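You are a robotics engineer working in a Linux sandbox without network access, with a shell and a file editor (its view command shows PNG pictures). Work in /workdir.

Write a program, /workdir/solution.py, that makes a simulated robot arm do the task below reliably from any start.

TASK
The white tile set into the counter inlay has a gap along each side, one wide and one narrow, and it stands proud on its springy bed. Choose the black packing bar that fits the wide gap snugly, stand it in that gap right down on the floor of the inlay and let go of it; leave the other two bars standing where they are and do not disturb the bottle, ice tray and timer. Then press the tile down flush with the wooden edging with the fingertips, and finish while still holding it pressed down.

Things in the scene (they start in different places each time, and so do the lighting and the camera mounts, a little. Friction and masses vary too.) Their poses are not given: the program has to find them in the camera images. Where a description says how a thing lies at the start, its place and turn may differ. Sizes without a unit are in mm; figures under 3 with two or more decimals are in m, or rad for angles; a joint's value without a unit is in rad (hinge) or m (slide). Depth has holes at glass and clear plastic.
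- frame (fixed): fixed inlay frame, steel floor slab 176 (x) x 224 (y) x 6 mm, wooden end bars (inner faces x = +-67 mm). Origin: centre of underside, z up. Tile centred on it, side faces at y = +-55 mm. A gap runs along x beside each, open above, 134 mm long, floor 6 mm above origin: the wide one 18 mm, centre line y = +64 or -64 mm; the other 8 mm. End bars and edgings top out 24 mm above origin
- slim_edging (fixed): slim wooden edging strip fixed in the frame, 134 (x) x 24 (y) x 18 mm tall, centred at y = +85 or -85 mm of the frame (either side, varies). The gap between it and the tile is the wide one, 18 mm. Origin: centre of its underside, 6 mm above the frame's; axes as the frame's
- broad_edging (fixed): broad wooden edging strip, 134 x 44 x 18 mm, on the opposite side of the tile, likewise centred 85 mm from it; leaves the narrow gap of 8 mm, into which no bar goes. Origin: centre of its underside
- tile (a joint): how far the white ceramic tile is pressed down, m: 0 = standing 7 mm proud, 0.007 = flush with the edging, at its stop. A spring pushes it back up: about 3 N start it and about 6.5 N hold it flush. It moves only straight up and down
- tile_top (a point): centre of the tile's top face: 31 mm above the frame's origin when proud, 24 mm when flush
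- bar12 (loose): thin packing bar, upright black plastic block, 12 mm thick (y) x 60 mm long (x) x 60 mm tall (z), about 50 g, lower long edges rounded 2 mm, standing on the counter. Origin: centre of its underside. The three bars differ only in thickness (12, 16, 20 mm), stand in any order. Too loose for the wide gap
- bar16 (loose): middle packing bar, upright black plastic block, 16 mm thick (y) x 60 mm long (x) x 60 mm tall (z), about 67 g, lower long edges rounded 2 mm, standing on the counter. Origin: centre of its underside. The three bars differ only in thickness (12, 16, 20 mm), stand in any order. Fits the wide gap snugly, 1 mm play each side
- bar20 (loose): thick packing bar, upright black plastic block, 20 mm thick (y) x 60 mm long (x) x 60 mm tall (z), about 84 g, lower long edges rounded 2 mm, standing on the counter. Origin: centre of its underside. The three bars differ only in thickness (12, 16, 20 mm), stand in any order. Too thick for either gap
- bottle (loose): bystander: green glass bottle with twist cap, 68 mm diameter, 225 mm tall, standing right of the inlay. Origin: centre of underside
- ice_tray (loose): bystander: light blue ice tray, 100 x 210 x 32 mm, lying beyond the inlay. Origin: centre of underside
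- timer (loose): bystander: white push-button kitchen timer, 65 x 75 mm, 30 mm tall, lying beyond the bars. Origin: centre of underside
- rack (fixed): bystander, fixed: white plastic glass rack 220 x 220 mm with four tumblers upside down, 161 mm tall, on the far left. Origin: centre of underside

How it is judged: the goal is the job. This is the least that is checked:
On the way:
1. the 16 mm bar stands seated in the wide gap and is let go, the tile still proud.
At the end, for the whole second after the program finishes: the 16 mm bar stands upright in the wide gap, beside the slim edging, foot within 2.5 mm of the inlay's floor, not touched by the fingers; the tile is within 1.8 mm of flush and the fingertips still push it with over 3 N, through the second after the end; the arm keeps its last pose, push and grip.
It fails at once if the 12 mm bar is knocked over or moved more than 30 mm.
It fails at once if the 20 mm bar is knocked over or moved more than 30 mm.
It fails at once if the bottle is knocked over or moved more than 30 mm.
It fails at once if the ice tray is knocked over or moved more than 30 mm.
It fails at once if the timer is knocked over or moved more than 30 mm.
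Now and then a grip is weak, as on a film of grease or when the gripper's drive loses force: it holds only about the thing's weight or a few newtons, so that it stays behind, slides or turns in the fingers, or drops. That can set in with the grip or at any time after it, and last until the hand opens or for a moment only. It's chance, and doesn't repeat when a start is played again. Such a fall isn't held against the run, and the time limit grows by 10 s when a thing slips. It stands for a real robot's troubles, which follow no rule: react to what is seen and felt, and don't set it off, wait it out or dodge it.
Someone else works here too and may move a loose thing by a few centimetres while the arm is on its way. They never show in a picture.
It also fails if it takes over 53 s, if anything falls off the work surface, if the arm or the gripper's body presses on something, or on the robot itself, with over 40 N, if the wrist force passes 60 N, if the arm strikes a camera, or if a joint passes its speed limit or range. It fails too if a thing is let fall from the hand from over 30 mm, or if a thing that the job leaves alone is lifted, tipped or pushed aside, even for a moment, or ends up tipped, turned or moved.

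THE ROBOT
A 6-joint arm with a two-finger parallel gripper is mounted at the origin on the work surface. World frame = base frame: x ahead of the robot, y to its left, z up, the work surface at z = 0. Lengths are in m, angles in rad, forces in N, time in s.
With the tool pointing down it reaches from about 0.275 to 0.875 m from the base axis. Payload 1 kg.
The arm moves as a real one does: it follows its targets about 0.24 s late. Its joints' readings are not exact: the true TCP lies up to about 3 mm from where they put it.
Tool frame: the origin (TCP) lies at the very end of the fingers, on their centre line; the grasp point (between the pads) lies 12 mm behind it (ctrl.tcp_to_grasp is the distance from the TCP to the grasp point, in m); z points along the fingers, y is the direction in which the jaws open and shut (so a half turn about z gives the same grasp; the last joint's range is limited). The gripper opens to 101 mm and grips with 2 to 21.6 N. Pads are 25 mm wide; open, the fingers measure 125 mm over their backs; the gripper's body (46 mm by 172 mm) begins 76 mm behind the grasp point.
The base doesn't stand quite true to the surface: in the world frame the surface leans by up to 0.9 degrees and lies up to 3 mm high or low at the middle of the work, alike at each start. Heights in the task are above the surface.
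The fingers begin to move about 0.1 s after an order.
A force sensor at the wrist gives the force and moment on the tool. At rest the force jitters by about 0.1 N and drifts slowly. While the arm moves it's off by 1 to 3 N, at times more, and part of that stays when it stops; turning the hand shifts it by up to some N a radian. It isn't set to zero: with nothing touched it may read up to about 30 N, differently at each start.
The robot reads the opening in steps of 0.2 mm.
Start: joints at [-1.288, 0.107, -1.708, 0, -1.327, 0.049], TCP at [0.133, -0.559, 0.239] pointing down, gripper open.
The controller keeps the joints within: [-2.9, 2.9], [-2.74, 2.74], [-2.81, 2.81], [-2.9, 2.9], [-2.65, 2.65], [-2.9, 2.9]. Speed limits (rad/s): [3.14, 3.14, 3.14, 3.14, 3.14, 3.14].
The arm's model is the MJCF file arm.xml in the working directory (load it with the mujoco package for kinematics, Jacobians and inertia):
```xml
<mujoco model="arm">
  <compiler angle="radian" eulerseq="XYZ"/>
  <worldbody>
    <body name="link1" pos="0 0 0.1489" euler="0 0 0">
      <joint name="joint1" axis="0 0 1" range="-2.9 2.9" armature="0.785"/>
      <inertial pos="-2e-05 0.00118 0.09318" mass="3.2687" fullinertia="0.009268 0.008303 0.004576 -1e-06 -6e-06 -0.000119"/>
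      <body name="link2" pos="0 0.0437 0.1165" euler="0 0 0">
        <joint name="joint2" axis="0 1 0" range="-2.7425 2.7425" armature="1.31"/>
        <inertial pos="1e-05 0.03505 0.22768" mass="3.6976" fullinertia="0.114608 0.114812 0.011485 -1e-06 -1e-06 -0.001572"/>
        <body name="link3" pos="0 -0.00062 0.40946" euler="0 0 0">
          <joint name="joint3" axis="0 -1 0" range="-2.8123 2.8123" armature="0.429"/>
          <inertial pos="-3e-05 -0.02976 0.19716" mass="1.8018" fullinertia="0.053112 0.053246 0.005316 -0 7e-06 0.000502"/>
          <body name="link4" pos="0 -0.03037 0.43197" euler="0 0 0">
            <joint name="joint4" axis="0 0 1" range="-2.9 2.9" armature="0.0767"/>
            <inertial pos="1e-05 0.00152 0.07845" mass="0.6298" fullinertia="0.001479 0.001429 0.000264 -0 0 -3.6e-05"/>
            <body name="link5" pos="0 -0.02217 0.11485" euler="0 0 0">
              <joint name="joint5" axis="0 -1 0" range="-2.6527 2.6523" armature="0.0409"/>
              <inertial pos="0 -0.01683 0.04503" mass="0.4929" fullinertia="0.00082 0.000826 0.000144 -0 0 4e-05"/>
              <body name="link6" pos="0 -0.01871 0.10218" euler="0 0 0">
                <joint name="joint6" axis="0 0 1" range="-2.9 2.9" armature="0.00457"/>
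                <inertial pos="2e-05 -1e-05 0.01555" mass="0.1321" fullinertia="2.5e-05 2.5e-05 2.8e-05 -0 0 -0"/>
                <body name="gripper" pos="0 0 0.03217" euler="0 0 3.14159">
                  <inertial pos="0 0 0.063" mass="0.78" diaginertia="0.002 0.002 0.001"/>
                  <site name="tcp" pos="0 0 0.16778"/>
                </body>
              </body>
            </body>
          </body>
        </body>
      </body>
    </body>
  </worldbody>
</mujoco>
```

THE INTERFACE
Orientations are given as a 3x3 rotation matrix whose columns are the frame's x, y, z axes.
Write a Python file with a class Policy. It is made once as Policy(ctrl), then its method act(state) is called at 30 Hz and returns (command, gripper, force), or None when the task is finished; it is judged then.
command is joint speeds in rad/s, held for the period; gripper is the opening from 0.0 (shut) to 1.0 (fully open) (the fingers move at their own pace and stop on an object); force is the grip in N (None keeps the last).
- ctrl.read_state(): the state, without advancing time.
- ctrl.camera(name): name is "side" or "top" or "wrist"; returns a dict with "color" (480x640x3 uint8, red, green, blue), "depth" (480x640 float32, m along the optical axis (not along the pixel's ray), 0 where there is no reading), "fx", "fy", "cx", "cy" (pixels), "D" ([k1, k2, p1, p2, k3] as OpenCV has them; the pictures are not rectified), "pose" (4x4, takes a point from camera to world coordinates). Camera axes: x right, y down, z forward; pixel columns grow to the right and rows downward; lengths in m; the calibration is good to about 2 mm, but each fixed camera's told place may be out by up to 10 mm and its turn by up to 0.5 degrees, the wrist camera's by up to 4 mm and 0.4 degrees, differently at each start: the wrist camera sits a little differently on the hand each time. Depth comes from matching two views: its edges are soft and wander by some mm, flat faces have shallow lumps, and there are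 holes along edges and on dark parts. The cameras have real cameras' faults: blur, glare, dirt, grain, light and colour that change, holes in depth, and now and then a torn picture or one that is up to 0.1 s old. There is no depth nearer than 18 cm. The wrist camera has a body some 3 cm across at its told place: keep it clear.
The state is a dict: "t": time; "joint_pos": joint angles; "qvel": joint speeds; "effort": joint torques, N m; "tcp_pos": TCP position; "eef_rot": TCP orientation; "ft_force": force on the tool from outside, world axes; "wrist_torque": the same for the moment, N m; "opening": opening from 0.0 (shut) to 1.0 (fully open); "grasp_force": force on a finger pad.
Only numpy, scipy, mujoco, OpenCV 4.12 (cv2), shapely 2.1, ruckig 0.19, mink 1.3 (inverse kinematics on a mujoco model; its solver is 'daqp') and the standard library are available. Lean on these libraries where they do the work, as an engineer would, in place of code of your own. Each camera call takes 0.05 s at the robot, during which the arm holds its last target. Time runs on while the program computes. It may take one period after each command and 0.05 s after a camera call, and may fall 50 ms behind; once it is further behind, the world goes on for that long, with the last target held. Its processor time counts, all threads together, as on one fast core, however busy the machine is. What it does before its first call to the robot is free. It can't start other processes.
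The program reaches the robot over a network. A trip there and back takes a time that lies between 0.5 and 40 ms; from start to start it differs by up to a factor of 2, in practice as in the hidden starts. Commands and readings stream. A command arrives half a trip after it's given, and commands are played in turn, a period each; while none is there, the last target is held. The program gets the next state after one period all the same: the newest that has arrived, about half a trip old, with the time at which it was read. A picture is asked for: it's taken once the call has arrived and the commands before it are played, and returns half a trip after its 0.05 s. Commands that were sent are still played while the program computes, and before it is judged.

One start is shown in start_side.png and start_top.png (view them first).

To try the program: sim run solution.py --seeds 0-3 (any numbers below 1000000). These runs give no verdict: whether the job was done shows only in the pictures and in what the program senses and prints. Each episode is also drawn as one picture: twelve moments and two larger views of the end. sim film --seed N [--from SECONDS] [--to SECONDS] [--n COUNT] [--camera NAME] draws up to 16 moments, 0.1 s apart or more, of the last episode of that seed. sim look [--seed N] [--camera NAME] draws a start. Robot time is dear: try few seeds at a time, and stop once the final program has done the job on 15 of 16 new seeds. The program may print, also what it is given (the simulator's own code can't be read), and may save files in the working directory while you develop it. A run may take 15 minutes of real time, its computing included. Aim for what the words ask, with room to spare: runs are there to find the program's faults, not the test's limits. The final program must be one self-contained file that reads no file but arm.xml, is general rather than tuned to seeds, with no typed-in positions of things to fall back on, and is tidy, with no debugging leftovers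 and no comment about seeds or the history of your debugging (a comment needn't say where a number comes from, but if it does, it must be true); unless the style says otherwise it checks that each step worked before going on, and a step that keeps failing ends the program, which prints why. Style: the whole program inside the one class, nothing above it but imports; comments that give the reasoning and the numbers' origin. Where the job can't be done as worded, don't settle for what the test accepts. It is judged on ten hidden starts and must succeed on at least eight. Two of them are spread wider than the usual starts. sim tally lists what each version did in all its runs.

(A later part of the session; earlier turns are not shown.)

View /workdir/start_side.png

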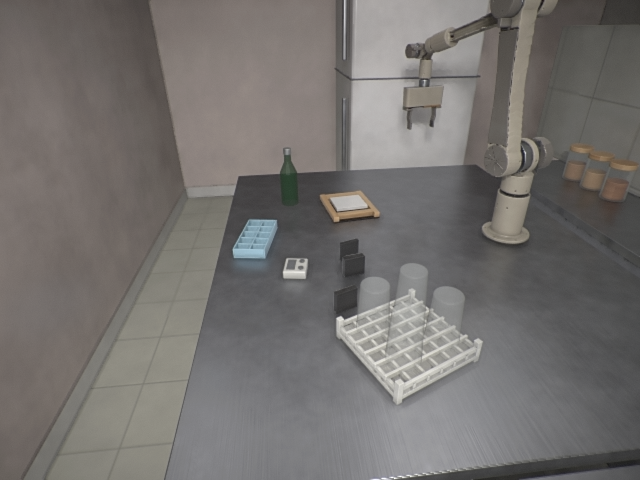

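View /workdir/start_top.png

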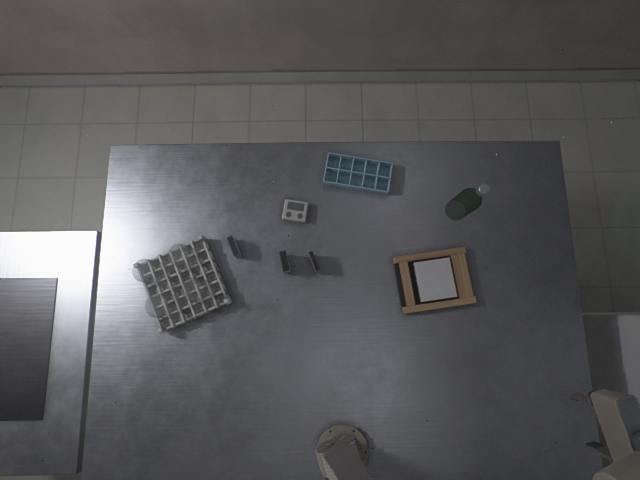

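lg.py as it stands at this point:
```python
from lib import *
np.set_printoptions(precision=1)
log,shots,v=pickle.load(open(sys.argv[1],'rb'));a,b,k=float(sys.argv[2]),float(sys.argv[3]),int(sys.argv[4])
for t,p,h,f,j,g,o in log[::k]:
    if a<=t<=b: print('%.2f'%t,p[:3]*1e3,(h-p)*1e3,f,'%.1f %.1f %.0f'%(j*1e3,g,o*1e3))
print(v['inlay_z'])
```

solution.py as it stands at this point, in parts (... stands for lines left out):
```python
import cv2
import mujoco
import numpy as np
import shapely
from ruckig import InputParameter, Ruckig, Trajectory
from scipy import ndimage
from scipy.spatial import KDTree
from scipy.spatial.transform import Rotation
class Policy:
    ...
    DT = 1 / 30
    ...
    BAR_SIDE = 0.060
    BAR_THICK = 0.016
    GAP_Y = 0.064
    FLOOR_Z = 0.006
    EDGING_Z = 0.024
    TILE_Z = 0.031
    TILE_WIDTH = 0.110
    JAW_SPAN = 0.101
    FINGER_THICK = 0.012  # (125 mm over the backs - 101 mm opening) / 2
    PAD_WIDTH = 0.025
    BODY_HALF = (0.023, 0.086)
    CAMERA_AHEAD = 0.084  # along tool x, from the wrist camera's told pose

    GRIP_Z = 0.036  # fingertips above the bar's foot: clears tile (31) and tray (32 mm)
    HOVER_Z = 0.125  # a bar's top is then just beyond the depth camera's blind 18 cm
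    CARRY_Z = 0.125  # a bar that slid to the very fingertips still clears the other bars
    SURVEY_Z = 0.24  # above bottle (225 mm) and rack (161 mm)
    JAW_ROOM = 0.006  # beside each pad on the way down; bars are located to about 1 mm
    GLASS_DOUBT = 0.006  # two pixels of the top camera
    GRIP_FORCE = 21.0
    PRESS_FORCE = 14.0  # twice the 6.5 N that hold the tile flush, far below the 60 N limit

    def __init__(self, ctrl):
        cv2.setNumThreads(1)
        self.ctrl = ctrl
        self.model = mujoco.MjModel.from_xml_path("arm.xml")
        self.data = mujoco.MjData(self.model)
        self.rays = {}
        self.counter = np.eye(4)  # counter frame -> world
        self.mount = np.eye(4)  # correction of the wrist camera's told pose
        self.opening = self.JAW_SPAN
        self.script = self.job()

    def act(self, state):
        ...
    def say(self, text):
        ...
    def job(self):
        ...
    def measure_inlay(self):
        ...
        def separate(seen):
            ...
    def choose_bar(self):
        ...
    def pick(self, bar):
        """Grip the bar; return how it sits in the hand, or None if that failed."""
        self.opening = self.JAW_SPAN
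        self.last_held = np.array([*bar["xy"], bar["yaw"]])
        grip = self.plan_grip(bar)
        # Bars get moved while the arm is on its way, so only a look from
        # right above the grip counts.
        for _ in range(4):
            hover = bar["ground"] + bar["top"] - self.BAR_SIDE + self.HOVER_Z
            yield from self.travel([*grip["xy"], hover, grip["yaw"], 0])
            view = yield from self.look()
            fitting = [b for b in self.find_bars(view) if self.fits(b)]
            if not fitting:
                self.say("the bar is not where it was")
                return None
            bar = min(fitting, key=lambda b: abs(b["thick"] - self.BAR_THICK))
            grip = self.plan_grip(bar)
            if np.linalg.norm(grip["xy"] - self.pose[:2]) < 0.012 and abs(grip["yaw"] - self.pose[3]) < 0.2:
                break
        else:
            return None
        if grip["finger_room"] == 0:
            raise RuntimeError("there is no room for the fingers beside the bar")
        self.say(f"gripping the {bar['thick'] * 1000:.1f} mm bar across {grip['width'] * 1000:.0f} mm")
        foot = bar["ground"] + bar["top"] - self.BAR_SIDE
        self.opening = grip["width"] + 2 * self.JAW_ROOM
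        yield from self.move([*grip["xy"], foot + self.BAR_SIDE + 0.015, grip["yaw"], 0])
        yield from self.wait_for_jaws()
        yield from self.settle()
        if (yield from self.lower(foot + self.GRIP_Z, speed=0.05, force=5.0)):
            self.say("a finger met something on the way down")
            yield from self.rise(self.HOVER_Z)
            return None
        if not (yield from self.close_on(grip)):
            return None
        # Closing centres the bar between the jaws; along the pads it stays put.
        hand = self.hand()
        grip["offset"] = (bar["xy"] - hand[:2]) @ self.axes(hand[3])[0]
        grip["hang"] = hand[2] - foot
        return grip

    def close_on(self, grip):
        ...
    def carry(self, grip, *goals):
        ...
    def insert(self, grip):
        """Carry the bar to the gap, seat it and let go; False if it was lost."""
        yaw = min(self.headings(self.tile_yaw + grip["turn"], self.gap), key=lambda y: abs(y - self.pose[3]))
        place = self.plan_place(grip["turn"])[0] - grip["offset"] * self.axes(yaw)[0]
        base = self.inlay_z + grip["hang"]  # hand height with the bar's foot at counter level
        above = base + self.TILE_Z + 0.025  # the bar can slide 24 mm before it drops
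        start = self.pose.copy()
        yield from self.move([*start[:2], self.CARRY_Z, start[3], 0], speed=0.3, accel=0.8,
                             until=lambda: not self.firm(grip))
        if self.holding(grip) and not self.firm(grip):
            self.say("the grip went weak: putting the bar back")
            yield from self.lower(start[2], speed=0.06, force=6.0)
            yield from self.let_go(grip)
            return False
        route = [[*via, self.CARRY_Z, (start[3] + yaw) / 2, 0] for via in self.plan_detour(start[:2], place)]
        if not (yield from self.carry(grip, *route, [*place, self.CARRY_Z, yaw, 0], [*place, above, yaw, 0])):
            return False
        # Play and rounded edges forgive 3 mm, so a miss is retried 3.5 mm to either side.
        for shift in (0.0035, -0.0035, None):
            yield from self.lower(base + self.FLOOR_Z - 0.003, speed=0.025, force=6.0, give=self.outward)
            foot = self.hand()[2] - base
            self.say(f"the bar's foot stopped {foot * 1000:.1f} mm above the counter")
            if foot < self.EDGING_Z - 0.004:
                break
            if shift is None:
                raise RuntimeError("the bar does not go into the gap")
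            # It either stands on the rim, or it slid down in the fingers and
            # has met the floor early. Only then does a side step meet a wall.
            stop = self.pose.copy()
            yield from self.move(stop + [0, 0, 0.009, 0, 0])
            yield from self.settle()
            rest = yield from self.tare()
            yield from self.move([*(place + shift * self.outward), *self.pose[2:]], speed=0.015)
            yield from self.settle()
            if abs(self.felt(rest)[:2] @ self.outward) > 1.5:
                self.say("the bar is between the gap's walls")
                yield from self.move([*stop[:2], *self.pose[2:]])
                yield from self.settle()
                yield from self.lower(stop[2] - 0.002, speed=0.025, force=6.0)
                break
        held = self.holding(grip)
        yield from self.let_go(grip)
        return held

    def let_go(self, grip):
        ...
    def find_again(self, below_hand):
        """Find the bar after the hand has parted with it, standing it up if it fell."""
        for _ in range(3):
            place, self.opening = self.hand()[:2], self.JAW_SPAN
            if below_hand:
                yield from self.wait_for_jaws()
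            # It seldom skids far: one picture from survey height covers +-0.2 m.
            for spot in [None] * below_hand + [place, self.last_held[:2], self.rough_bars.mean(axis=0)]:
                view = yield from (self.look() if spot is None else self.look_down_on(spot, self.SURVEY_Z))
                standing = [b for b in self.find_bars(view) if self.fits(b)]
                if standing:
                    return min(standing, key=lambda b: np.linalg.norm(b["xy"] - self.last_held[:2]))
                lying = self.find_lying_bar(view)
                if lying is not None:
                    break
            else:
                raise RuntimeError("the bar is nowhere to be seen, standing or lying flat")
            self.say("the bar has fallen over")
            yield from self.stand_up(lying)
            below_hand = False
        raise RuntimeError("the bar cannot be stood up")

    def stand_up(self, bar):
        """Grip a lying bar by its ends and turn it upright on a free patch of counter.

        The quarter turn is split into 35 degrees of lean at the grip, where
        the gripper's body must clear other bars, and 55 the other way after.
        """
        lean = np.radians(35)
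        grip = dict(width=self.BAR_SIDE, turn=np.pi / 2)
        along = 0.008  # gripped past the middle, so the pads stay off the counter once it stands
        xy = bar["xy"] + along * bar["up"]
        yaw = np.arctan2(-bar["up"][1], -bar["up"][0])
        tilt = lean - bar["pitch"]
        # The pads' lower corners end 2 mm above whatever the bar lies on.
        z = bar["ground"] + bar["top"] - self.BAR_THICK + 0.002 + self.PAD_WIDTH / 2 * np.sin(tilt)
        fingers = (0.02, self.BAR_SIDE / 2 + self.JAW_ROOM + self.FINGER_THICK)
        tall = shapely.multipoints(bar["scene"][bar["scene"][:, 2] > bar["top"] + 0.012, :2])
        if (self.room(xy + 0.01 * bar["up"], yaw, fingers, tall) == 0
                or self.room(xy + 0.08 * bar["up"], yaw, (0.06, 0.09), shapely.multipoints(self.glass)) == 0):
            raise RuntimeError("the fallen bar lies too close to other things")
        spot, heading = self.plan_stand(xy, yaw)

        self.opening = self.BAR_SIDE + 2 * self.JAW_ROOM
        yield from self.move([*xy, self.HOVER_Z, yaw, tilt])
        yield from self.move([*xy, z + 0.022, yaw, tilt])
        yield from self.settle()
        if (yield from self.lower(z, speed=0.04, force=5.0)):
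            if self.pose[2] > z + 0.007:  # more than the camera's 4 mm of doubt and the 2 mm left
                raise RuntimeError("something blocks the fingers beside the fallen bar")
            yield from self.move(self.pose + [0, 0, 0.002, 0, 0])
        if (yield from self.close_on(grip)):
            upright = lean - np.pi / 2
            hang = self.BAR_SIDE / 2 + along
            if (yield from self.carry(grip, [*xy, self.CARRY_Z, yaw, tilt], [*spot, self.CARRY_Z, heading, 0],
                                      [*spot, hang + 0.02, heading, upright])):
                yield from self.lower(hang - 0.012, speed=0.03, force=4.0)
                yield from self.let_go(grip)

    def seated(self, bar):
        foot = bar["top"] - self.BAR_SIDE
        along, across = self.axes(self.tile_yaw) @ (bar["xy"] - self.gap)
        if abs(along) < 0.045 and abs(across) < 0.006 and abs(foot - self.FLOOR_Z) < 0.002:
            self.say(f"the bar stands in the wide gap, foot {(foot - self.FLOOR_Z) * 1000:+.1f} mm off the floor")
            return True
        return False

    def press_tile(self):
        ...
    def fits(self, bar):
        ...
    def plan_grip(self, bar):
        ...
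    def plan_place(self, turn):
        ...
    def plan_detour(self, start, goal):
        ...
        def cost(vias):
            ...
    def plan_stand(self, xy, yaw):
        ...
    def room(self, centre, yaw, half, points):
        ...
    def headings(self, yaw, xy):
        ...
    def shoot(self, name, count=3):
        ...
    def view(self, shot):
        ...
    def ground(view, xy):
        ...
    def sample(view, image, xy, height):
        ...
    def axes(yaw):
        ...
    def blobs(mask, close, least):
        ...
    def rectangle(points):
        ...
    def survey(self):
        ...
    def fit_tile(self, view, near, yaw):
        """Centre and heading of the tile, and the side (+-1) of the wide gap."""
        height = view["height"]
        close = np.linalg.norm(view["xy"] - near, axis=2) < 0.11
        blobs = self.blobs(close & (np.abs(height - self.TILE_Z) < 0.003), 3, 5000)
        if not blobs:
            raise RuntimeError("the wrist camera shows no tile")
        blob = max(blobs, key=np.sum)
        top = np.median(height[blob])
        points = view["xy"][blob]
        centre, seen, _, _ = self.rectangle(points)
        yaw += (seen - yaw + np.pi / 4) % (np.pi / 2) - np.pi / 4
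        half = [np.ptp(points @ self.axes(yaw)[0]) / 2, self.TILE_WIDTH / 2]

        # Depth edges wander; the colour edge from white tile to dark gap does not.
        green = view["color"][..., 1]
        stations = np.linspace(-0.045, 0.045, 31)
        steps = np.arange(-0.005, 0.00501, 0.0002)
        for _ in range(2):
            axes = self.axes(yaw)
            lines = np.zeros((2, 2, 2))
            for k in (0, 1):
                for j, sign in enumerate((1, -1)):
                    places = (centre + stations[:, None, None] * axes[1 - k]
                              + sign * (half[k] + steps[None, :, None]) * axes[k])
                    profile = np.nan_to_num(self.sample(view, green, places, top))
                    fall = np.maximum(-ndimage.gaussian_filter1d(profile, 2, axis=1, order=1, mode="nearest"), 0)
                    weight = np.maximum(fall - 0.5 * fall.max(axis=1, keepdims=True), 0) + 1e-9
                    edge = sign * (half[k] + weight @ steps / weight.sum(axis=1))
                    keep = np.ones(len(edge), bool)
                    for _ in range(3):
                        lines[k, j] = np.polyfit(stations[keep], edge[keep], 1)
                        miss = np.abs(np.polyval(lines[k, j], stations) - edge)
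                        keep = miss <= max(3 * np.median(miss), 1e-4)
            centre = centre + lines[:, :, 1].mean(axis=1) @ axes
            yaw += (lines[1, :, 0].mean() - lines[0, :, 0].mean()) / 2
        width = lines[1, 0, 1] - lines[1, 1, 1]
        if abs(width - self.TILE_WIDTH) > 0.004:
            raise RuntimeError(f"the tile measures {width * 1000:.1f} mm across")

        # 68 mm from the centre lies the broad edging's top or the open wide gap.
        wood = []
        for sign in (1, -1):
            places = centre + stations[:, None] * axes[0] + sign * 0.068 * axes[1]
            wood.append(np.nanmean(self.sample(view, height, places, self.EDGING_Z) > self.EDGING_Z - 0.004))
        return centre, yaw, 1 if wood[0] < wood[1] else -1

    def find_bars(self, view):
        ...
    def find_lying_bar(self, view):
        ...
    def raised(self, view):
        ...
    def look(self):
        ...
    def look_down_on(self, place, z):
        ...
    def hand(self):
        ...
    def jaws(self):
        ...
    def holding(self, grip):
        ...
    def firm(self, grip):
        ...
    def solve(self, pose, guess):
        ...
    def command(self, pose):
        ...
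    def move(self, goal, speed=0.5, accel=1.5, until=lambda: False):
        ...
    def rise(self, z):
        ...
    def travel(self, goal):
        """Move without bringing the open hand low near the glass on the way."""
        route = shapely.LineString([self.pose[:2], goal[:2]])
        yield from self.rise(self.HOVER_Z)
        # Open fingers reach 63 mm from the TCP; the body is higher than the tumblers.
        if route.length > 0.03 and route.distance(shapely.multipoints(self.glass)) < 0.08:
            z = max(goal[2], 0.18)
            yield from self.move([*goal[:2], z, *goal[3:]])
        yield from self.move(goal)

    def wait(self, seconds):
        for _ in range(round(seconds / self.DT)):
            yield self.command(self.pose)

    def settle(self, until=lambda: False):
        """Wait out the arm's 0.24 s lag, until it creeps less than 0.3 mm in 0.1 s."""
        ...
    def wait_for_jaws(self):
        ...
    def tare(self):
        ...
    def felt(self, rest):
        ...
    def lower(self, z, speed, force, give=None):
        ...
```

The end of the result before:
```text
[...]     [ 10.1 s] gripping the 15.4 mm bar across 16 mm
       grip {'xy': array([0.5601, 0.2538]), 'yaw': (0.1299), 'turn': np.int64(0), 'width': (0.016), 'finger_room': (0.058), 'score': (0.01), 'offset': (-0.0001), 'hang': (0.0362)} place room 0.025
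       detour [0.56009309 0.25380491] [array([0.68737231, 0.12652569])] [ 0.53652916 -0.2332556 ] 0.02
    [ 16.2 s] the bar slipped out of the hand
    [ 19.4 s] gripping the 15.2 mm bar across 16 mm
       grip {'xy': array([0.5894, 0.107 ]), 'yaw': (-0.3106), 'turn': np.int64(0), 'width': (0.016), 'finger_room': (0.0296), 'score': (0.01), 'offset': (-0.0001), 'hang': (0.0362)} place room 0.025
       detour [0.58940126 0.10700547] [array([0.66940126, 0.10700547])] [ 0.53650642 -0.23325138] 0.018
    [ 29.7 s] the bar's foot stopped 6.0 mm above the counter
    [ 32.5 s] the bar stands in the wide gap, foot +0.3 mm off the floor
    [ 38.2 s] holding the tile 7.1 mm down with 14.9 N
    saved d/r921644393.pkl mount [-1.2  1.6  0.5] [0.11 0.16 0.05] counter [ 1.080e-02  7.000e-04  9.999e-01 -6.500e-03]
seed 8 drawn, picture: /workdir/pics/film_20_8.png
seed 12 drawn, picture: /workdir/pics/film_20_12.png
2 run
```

```bash
cd /workdir; python lg.py d/r921644394.pkl 15.6 17.2 3; python lg.py d/r921644394.pkl 23.2 26 3; sim film --seed 8 --from 15.8 --to 17.3 --n 16 --camera wrist; sim tally
```

View /workdir/pics/part_3_8.png

```text
15.64 [615.7 211.7 125. ] [-45.4  46.   -0.1 -82.9  -0.3] [5.  1.3 6. ] 15.9 21.0 0
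15.74 [636.9 190.5 125. ] [-51.9  52.7  -0.3 -96.1  -0.7] [5.6 0.  4.3] 15.9 21.0 0
15.84 [656.  171.5 125. ] [-52.8  54.   -0.4 -99.4  -0.7] [ 4.7 -0.6  4.5] 15.9 21.0 0
15.94 [669.6 157.8 125. ] [-46.8  48.3  -0.6 -89.8  -0.7] [ 6.2 -0.1  5.5] 15.9 21.0 0
16.04 [677.6 149.8 125. ] [-36.2  37.2  -1.  -71.3  -0.8] [ 5.2 -1.   5.5] 15.9 21.0 0
16.14 [680.2 147.3 125. ] [-23.4  23.6  -1.4 -47.7  -1.1] [5.7 1.  4.6] 15.9 21.0 0
16.24 [680.2 147.2 125. ] [-12.5  12.   -1.8 -27.3  -1.5] [ 6.4 -0.3  5.4] 15.9 21.0 0
16.34 [679.3 144.2 125. ] [ -5.5   8.2  -2.  -16.4  -2.2] [6.5 0.7 4.9] 15.9 21.0 0
16.44 [676.2 134.  125. ] [  0.5  15.7  -1.5 -14.4  -1.9] [5.8 1.  5.1] 15.9 21.0 0
16.54 [670.6 116.2 125. ] [  7.1  30.3  -0.7 -19.1  -1.1] [5.8 1.5 4.8] 15.9 21.0 0
16.64 [662.8  91.  125. ] [ 13.9  47.7  -0.1 -28.2   0.1] [5.8 1.4 4.5] 15.9 21.0 0
16.74 [653.9  62.5 125. ] [ 19.3  62.1   0.7 -37.1   1.2] [6.5 2.1 6. ] 17.0 0.0 0
16.84 [645.   33.8 125. ] [ 23.2  70.2   1.9 -43.1   3. ] [6.3 1.1 5.8] 16.4 0.0 0
16.94 [642.   24.3 125. ] [ 19.   55.1   2.2 -34.1   2.8] [6.5 2.6 6.5] 5.5 0.0 0
17.04 [642.   24.3 125. ] [ 11.4  29.2   2.5 -21.4   2.1] [5.7 0.3 7.3] 0.7 0.0 0
17.14 [642.   24.3 125. ] [  6.5  13.6   2.7 -12.3   2.8] [6.1 1.1 6.3] 0.5 0.0 0
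-7.199244195214906e-08
23.29 [575.2 124.8  36.8] [0.1 0.1 1.  1.  0.2] [4.9 0.4 5.8] 28.0 0.0 28
23.39 [575.2 124.8  36.8] [0.2 0.1 0.6 1.  0.3] [5.  0.2 5.9] 28.0 0.0 0
23.49 [575.2 124.8  36.8] [0.1 0.1 0.4 1.  0.3] [4.9 0.2 5.8] 27.0 0.0 0
23.59 [575.2 124.8  36.8] [0.1 0.1 0.2 0.9 0.2] [4.6 0.2 6.4] 15.9 7.8 0
23.69 [575.2 124.8  36.8] [0.1 0.1 0.2 1.  0.2] [4.7 0.3 5.9] 15.9 21.0 0
23.79 [575.2 124.8  38.1] [ 0.1  0.2 -1.1  0.9  0.2] [4.8 0.5 5.8] 16.0 15.8 0
23.89 [575.2 124.8  38.1] [ 0.1  0.2 -1.1  1.   0.2] [4.5 0.1 6.2] 16.0 3.3 0
23.99 [575.2 124.8  37.2] [ 0.1  0.2 -0.2  1.   0.2] [4.8 0.1 6.1] 16.0 3.3 0
24.09 [575.2 124.8  36.8] [-0.1  0.1  0.2  1.  -0.3] [5.1 0.3 6. ] 16.0 3.2 0
24.19 [575.2 124.8  36.8] [-0.1  0.1  0.2  1.  -0.4] [5.1 0.3 5.9] 16.0 3.2 0
24.29 [575.2 124.8  36.8] [-0.1  0.1  0.2  1.  -0.4] [5.2 0.2 6. ] 16.0 3.2 0
24.39 [575.2 124.8  36.8] [-0.1  0.1  0.2  1.  -0.3] [4.8 0.2 6.1] 16.0 3.2 0
24.49 [575.2 124.8  36.8] [-0.1  0.1  0.2  1.  -0.2] [4.8 0.2 6.3] 16.0 3.2 20
24.59 [575.2 124.8  36.8] [-0.1  0.   0.   1.  -0.2] [4.9 0.1 5.8] 18.5 0.0 20
24.69 [575.2 124.8  36.8] [-0.3  0.  -0.1  1.  -0.4] [4.9 0.2 5.9] 19.9 0.0 20
24.79 [575.2 124.8  36.8] [-0.1  0.   0.   1.  -0. ] [4.9 0.1 5.9] 20.0 0.0 28
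24.89 [575.2 124.8  36.8] [-0.2  0.  -0.1  1.  -0.3] [5.1 0.1 5.7] 20.0 0.0 28
24.99 [575.2 124.8  36.8] [-0.1 -0.   0.   0.9 -0. ] [5.4 0.3 6.2] 26.0 0.0 28
25.09 [575.2 124.8  36.8] [-0.2 -0.1 -0.   0.9 -0.2] [5.2 0.3 5.9] 27.8 0.0 28
25.19 [575.2 124.8  37.2] [-0.1 -0.1 -0.4  0.8 -0.1] [5.1 0.3 6. ] 28.0 0.0 28
25.29 [575.2 124.8  42.5] [-0.1 -0.  -5.8  0.8 -0. ] [5.1 0.2 6.1] 28.1 0.0 28
25.39 [575.2 124.8  55.9] [ -0.5  -0.2 -19.    0.8  -1.1] [5.5 0.2 5.7] 28.1 0.0 28
25.49 [575.2 124.8  77. ] [ -2.2  -0.6 -37.2   0.6  -4.4] [5.  0.9 4.8] 28.1 0.0 28
25.59 [575.2 124.8 101.7] [ -2.   -0.6 -52.    0.6  -4.3] [4.9 0.3 4.2] 28.1 0.0 28
25.69 [575.2 124.8 122.2] [ -0.6  -0.2 -55.4   0.6  -1.8] [5.6 0.1 6.4] 28.1 0.0 28
25.79 [575.2 124.8 134.9] [  0.8   0.  -47.2   0.6   1. ] [ 4.9 -0.5  6.6] 28.1 0.0 28
25.89 [575.2 124.8 139.7] [  1.5   0.2 -32.    0.5   3.1] [4.7 0.8 6.5] 28.1 0.0 28
25.99 [575.2 124.8 140. ] [  1.8   0.2 -16.7   0.5   4.3] [5.2 0.6 7.2] 28.1 0.0 28
-7.199244195214906e-08
picture: /workdir/pics/part_3_8.png
version 1, probe.py: 1 runs, on seeds 1; peak wrist force 1 N, highest fall 0 mm, largest shift of a thing to be left alone 0 mm
version 2, probe2.py: 4 runs, on seeds 11,22,37,39; peak wrist force 2 N, highest fall 0 mm, largest shift of a thing to be left alone 0 mm
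version 3, dev.py: 1 runs, on seeds 37; peak wrist force 14 N, highest fall 0 mm, largest shift of a thing to be left alone 0 mm
version 4, dev.py: 6 runs, on seeds 14,18-19,24,29,38; peak wrist force 17 N, highest fall 0 mm, largest shift of a thing to be left alone 0 mm
version 5, dev.py: 1 runs, on seeds 3; peak wrist force 8 N, highest fall 0 mm, largest shift of a thing to be left alone 0 mm
version 6, dev.py: 1 runs, on seeds 4; peak wrist force 16 N, highest fall 0 mm, largest shift of a thing to be left alone 0 mm
version 7, dev.py: 1 runs, on seeds 5; peak wrist force 17 N, highest fall 0 mm, largest shift of a thing to be left alone 0 mm
version 8, dev.py: 1 runs, on seeds 6; peak wrist force 15 N, highest fall 0 mm, largest shift of a thing to be left alone 0 mm
version 9, dev.py: 1 runs, on seeds 7; peak wrist force 17 N, highest fall 0 mm, largest shift of a thing to be left alone 0 mm
version 10, dev.py: 1 runs, on seeds 8; peak wrist force 12 N, highest fall 62 mm, largest shift of a thing to be left alone 88 mm
version 11, dev.py: 2 runs, on seeds 8,12; peak wrist force 16 N, highest fall 67 mm, largest shift of a thing to be left alone 0 mm
The program as it stands hasn't run.
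```

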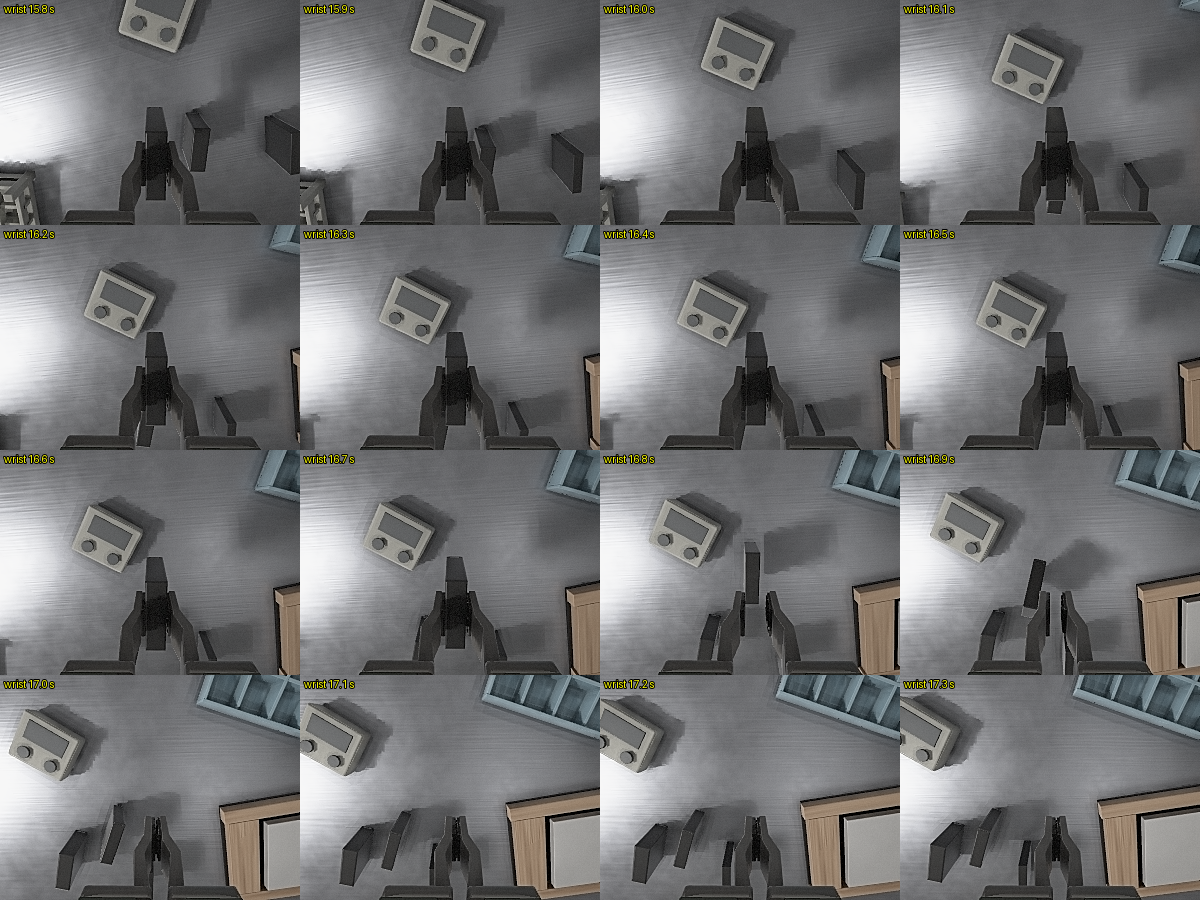

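```bash
cd /workdir; python - <<'E'
s=open('solution.py').read()
def rep(a,b):
    global s
    assert s.count(a)==1,a
    s=s.replace(a,b)
def between(a,b,new):
    global s
    i=s.index(a);j=s.index(b,i);s=s[:i]+new+s[j:]
between('''        route = shapely.LineString([self.pose[:2], goal[:2]])''','''    def wait(self''','''        route = shapely.LineString([self.pose[:2], goal[:2]])
        far = route.length > 0.015 or abs(goal[3] - self.pose[3]) > 0.2
        # Open fingers reach 63 mm from the TCP, and the tumblers are 161 mm tall.
        if far and route.distance(shapely.multipoints(self.glass)) < 0.08:
            yield from self.rise(0.18)
            yield from self.move([*goal[:2], max(goal[2], 0.18), *goal[3:]])
        yield from self.move(goal)

''')
rep('''        yield from self.move([*xy, self.HOVER_Z, yaw, tilt])
''','''        yield from self.travel([*xy, self.HOVER_Z, yaw, tilt])
''')
rep('''            place, self.opening = self.hand()[:2], self.JAW_SPAN
            if below_hand:
                yield from self.wait_for_jaws()
            # It seldom skids far: one picture from survey height covers +-0.2 m.
            for spot in [None] * below_hand + [place, self.last_held[:2], self.rough_bars.mean(axis=0)]:
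''','''            self.opening = self.JAW_SPAN  # out of the camera's way
            spots = [self.last_held[:2], self.hand()[:2], self.rough_bars.mean(axis=0)]
            yield from self.rise(self.HOVER_Z)
            if below_hand:
                yield from self.wait_for_jaws()
                spots.insert(0, None)  # first look from where the hand is
            for spot in spots:
''')
rep('''        self.opening = self.JAW_SPAN
        self.script''','''        self.opening = self.JAW_SPAN  # the order to the jaws, m
        self.state = self.joints = self.pose = None  # newest reading; targets of joints and hand
        self.tile = self.tile_yaw = self.inlay_z = None
        self.gap = self.outward = None  # the wide gap's centre and its direction from the tile
        self.glass = self.clutter = self.rough_bars = None  # points of the top camera's map
        self.last_held = None  # x, y and heading of the bar when it was last known
        self.script''')
rep('''        centre, seen, _, _ = self.rectangle(points)
        yaw +=''','''        centre, seen, _, _ = self.rectangle(points)
        yaw +=''')
rep('''    GRIP_FORCE = 21.0
''','''    GRIP_FORCE = 21.0  # just under the gripper's 21.6 N
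''')
rep('''        """Carry the bar to the gap, seat it and let go; False if it was lost."""''','''        """Carry the bar to the gap, seat it and let go; False if it parted with the hand before."""''')
rep('''            yield from self.lower(base + self.FLOOR_Z - 0.003,''','''            # Aim 3 mm below the floor, so that it is the touch that ends the move.
            yield from self.lower(base + self.FLOOR_Z - 0.003,''')
rep('''    def seated(self, bar):
''','''    def seated(self, bar):
        """Whether the camera shows the bar in the wide gap with its foot on the floor."""
''')
open('solution.py','w').write(s)
E
python -m pyflakes solution.py 2>/dev/null; awk 'length>116' solution.py; sed -n 55,345p solution.py
```

```text
        self.tile = self.tile_yaw = self.inlay_z = None
        self.gap = self.outward = None  # the wide gap's centre and its direction from the tile
        self.glass = self.clutter = self.rough_bars = None  # points of the top camera's map
        self.last_held = None  # x, y and heading of the bar when it was last known
        self.script = self.job()

    def act(self, state):
        self.state = state
        try:
            speeds = next(self.script)
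        except StopIteration:
            return None
        except RuntimeError as reason:
            self.say(f"giving up: {reason}")
            return None
        return speeds, self.opening / self.JAW_SPAN, self.GRIP_FORCE

    def say(self, text):
        print(f"[{self.state['t']:5.1f} s] {text}")

    # ------------------------------------------------------------------ the job

    def job(self):
        self.joints = np.array(self.state["joint_pos"])
        self.pose = self.hand()
        self.survey()
        yield from self.measure_inlay()
        bar = yield from self.choose_bar()
        for _ in range(4):
            grip = yield from self.pick(bar)
            placed = grip is not None and (yield from self.insert(grip))
            bar = yield from self.find_again(placed)
            if self.seated(bar):
                yield from self.press_tile()
                return
        raise RuntimeError("the bar is still not in the gap after four tries")

    def measure_inlay(self):
        """Locate the tile and calibrate the wrist camera on it.

        The gap has 1 mm of play and the camera may sit 4 mm and 0.4 degrees
        off. Between two looks only the last joint turns: the camera's error
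        turns with the hand and the scene does not, which separates the two.
        """
        rough, yaw = self.tile, self.tile_yaw
        turn = np.copysign(2.6, np.arctan2(rough[1], rough[0]) - yaw)  # within joint 6's range
        yield from self.move([*self.pose[:2], self.SURVEY_Z + 0.02, self.pose[3], 0])
        yield from self.move([*rough, self.SURVEY_Z + 0.02, yaw + turn, 0])
        shots, axes = [], []
        for heading in (yaw + turn, yaw):
            yield from self.move([*rough, 0.165, heading, 0])
            yield from self.settle()
            shots.append(self.shoot("wrist"))
            axes.append(np.array(self.state["eef_rot"])[:2, :2])
        # The servo's target starts a little away from the first joint reading.
        self.joints = np.array(self.state["joint_pos"])

        def separate(seen):
            system = np.vstack([np.c_[np.eye(2), a] for a in axes])
            solution = np.linalg.solve(system, np.concatenate(seen))
            return solution[:2], axes[1] @ solution[2:]

        slope, error = separate([self.view(s)["plane"][:2] for s in shots])
        to_camera = shots[1]["pose"][:3, :3].T
        self.mount[:3, :3] = Rotation.from_rotvec(to_camera @ [-error[1], error[0], 0]).as_matrix()
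        self.counter[2, 3] = self.ground(self.view(shots[1]), rough) - slope @ rough
        self.counter[:3, :3] = Rotation.from_rotvec([slope[1], -slope[0], 0]).as_matrix()

        views = [self.view(s) for s in shots]
        fits = [self.fit_tile(v, rough, yaw) for v in views]
        self.tile, error = separate([f[0] for f in fits])
        self.mount[:3, 3] = to_camera @ [-error[0], -error[1], 0]
        self.tile_yaw = np.mean([f[1] for f in fits])
        self.inlay_z = self.ground(views[1], self.tile)
        if fits[0][2] != fits[1][2] or np.linalg.norm(error) > 0.008:
            raise RuntimeError("the two looks at the inlay disagree")
        self.outward = fits[0][2] * self.axes(self.tile_yaw)[1]
        self.gap = self.tile + self.GAP_Y * self.outward
        # The tile also shows how far off the top camera's map is.
        if np.linalg.norm(self.tile - rough) < 0.025:  # 10 mm, and 0.5 degrees at 1.2 m
            for points in (self.glass, self.clutter, self.rough_bars):
                points += self.tile - rough
        self.pose = self.hand()
        self.say(f"tile at {np.round(self.tile, 4)}, wide gap at {np.round(self.gap, 4)}")

    def choose_bar(self):
        """Measure all three bars and return the one of middle thickness."""
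        place, unvisited, sightings = self.rough_bars.mean(axis=0), list(self.rough_bars), []
        while True:
            view = yield from self.look_down_on(place, self.SURVEY_Z)
            for bar in self.find_bars(view):
                same = [b for b in sightings if np.linalg.norm(b["xy"] - bar["xy"]) < 0.02]
                if all(bar["aslant"] < b["aslant"] for b in same):
                    sightings = [b for b in sightings if not any(b is s for s in same)] + [bar]
            sightings.sort(key=lambda b: b["thick"])
            thick = np.array([b["thick"] for b in sightings])
            self.say(f"bars measure {np.round(thick * 1000, 1)} mm")
            fitting = [b for b in sightings if self.fits(b)]
            if (len(sightings) >= 3 and len(fitting) == 1) or not unvisited:
                break
            # Next, look straight down where the pictures have shown least.
            unvisited.sort(key=lambda p: min([np.linalg.norm(b["xy"] - p) for b in sightings], default=0))
            place = unvisited.pop()
        if not fitting:
            raise RuntimeError("no bar measures 16 mm")
        return min(fitting, key=lambda b: abs(b["thick"] - self.BAR_THICK))

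    def pick(self, bar):
        """Grip the bar; return how it sits in the hand, or None if that failed."""
        self.opening = self.JAW_SPAN
        self.last_held = np.array([*bar["xy"], bar["yaw"]])
        grip = self.plan_grip(bar)
        # Bars get moved while the arm is on its way, so only a look from
        # right above the grip counts.
        for _ in range(4):
            hover = bar["ground"] + bar["top"] - self.BAR_SIDE + self.HOVER_Z
            yield from self.travel([*grip["xy"], hover, grip["yaw"], 0])
            view = yield from self.look()
            fitting = [b for b in self.find_bars(view) if self.fits(b)]
            if not fitting:
                self.say("the bar is not where it was")
                return None
            bar = min(fitting, key=lambda b: abs(b["thick"] - self.BAR_THICK))
            grip = self.plan_grip(bar)
            if np.linalg.norm(grip["xy"] - self.pose[:2]) < 0.012 and abs(grip["yaw"] - self.pose[3]) < 0.2:
                break
        else:
            return None
        if grip["finger_room"] == 0:
            raise RuntimeError("there is no room for the fingers beside the bar")
        self.say(f"gripping the {bar['thick'] * 1000:.1f} mm bar across {grip['width'] * 1000:.0f} mm")
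        foot = bar["ground"] + bar["top"] - self.BAR_SIDE
        self.opening = grip["width"] + 2 * self.JAW_ROOM
        yield from self.move([*grip["xy"], foot + self.BAR_SIDE + 0.015, grip["yaw"], 0])
        yield from self.wait_for_jaws()
        yield from self.settle()
        if (yield from self.lower(foot + self.GRIP_Z, speed=0.05, force=5.0)):
            self.say("a finger met something on the way down")
            yield from self.rise(self.HOVER_Z)
            return None
        if not (yield from self.close_on(grip)):
            return None
        # Closing centres the bar between the jaws; along the pads it stays put.
        hand = self.hand()
        grip["offset"] = (bar["xy"] - hand[:2]) @ self.axes(hand[3])[0]
        grip["hang"] = hand[2] - foot
        return grip

    def close_on(self, grip):
        """Shut the jaws; let go again unless they hold the expected width, and firmly."""
        self.opening = 0.0
        yield from self.wait_for_jaws()
        if self.firm(grip):
            return True
        self.say(f"bad grip: {self.jaws() * 1000:.1f} mm at {self.state['grasp_force']:.1f} N")
        yield from self.let_go(grip)
        return False

    def carry(self, grip, *goals):
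        """Move the held bar gently through some poses; False if it is lost on the way."""
        for goal in goals:
            yield from self.move(goal, speed=0.3, accel=0.8, until=lambda: not self.holding(grip))
        yield from self.settle(until=lambda: not self.holding(grip))
        if not self.holding(grip):
            self.say("the bar slipped out of the hand")
        return self.holding(grip)

    def insert(self, grip):
        """Carry the bar to the gap, seat it and let go; False if it parted with the hand before."""
        yaw = min(self.headings(self.tile_yaw + grip["turn"], self.gap), key=lambda y: abs(y - self.pose[3]))
        place = self.plan_place(grip["turn"])[0] - grip["offset"] * self.axes(yaw)[0]
        base = self.inlay_z + grip["hang"]  # hand height with the bar's foot at counter level
        above = base + self.TILE_Z + 0.025  # the bar can slide 24 mm before it drops
        start = self.pose.copy()
        yield from self.move([*start[:2], self.CARRY_Z, start[3], 0], speed=0.3, accel=0.8,
                             until=lambda: not self.firm(grip))
        if self.holding(grip) and not self.firm(grip):
            self.say("the grip went weak: putting the bar back")
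            yield from self.lower(start[2], speed=0.06, force=6.0)
            yield from self.let_go(grip)
            return False
        route = [[*via, self.CARRY_Z, (start[3] + yaw) / 2, 0] for via in self.plan_detour(start[:2], place)]
        if not (yield from self.carry(grip, *route, [*place, self.CARRY_Z, yaw, 0], [*place, above, yaw, 0])):
            return False
        # Play and rounded edges forgive 3 mm, so a miss is retried 3.5 mm to either side.
        for shift in (0.0035, -0.0035, None):
            # Aim 3 mm below the floor, so that it is the touch that ends the move.
            yield from self.lower(base + self.FLOOR_Z - 0.003, speed=0.025, force=6.0, give=self.outward)
            foot = self.hand()[2] - base
            self.say(f"the bar's foot stopped {foot * 1000:.1f} mm above the counter")
            if foot < self.EDGING_Z - 0.004:
                break
            if shift is None:
                raise RuntimeError("the bar does not go into the gap")
            # It either stands on the rim, or it slid down in the fingers and
            # has met the floor early. Only then does a side step meet a wall.
            stop = self.pose.copy()
            yield from self.move(stop + [0, 0, 0.009, 0, 0])
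            yield from self.settle()
            rest = yield from self.tare()
            yield from self.move([*(place + shift * self.outward), *self.pose[2:]], speed=0.015)
            yield from self.settle()
            if abs(self.felt(rest)[:2] @ self.outward) > 1.5:
                self.say("the bar is between the gap's walls")
                yield from self.move([*stop[:2], *self.pose[2:]])
                yield from self.settle()
                yield from self.lower(stop[2] - 0.002, speed=0.025, force=6.0)
                break
        held = self.holding(grip)
        yield from self.let_go(grip)
        return held

    def let_go(self, grip):
        """Open a little first, so the fingers still fence in a bar that leans."""
        self.opening = max(self.jaws(), grip["width"]) + 0.004
        yield from self.wait_for_jaws()
        self.opening += 2 * self.JAW_ROOM - 0.004
        yield from self.wait_for_jaws()
        yield from self.rise(self.HOVER_Z + 0.015)

    def find_again(self, below_hand):
        """Find the bar after the hand has parted with it, standing it up if it fell."""
        for _ in range(3):
            self.opening = self.JAW_SPAN  # out of the camera's way
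            spots = [self.last_held[:2], self.hand()[:2], self.rough_bars.mean(axis=0)]
            yield from self.rise(self.HOVER_Z)
            if below_hand:
                yield from self.wait_for_jaws()
                spots.insert(0, None)  # first look from where the hand is
            for spot in spots:
                view = yield from (self.look() if spot is None else self.look_down_on(spot, self.SURVEY_Z))
                standing = [b for b in self.find_bars(view) if self.fits(b)]
                if standing:
                    return min(standing, key=lambda b: np.linalg.norm(b["xy"] - self.last_held[:2]))
                lying = self.find_lying_bar(view)
                if lying is not None:
                    break
            else:
                raise RuntimeError("the bar is nowhere to be seen, standing or lying flat")
            self.say("the bar has fallen over")
            yield from self.stand_up(lying)
            below_hand = False
        raise RuntimeError("the bar cannot be stood up")

    def stand_up(self, bar):
        """Grip a lying bar by its ends and turn it upright on a free patch of counter.

        The quarter turn is split into 35 degrees of lean at the grip, where
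        the gripper's body must clear other bars, and 55 the other way after.
        """
        lean = np.radians(35)
        grip = dict(width=self.BAR_SIDE, turn=np.pi / 2)
        along = 0.008  # gripped past the middle, so the pads stay off the counter once it stands
        xy = bar["xy"] + along * bar["up"]
        yaw = np.arctan2(-bar["up"][1], -bar["up"][0])
        tilt = lean - bar["pitch"]
        # The pads' lower corners end 2 mm above whatever the bar lies on.
        z = bar["ground"] + bar["top"] - self.BAR_THICK + 0.002 + self.PAD_WIDTH / 2 * np.sin(tilt)
        fingers = (0.02, self.BAR_SIDE / 2 + self.JAW_ROOM + self.FINGER_THICK)
        tall = shapely.multipoints(bar["scene"][bar["scene"][:, 2] > bar["top"] + 0.012, :2])
        if (self.room(xy + 0.01 * bar["up"], yaw, fingers, tall) == 0
                or self.room(xy + 0.08 * bar["up"], yaw, (0.06, 0.09), shapely.multipoints(self.glass)) == 0):
            raise RuntimeError("the fallen bar lies too close to other things")
        spot, heading = self.plan_stand(xy, yaw)

        self.opening = self.BAR_SIDE + 2 * self.JAW_ROOM
        yield from self.travel([*xy, self.HOVER_Z, yaw, tilt])
        yield from self.move([*xy, z + 0.022, yaw, tilt])
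        yield from self.settle()
        if (yield from self.lower(z, speed=0.04, force=5.0)):
            if self.pose[2] > z + 0.007:  # more than the camera's 4 mm of doubt and the 2 mm left
                raise RuntimeError("something blocks the fingers beside the fallen bar")
            yield from self.move(self.pose + [0, 0, 0.002, 0, 0])
        if (yield from self.close_on(grip)):
            upright = lean - np.pi / 2
            hang = self.BAR_SIDE / 2 + along
            if (yield from self.carry(grip, [*xy, self.CARRY_Z, yaw, tilt], [*spot, self.CARRY_Z, heading, 0],
                                      [*spot, hang + 0.02, heading, upright])):
                yield from self.lower(hang - 0.012, speed=0.03, force=4.0)
                yield from self.let_go(grip)

    def seated(self, bar):
        """Whether the camera shows the bar in the wide gap with its foot on the floor."""
        foot = bar["top"] - self.BAR_SIDE
        along, across = self.axes(self.tile_yaw) @ (bar["xy"] - self.gap)
        if abs(along) < 0.045 and abs(across) < 0.006 and abs(foot - self.FLOOR_Z) < 0.002:
            self.say(f"the bar stands in the wide gap, foot {(foot - self.FLOOR_Z) * 1000:+.1f} mm off the floor")
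            return True
        return False

    def press_tile(self):
```

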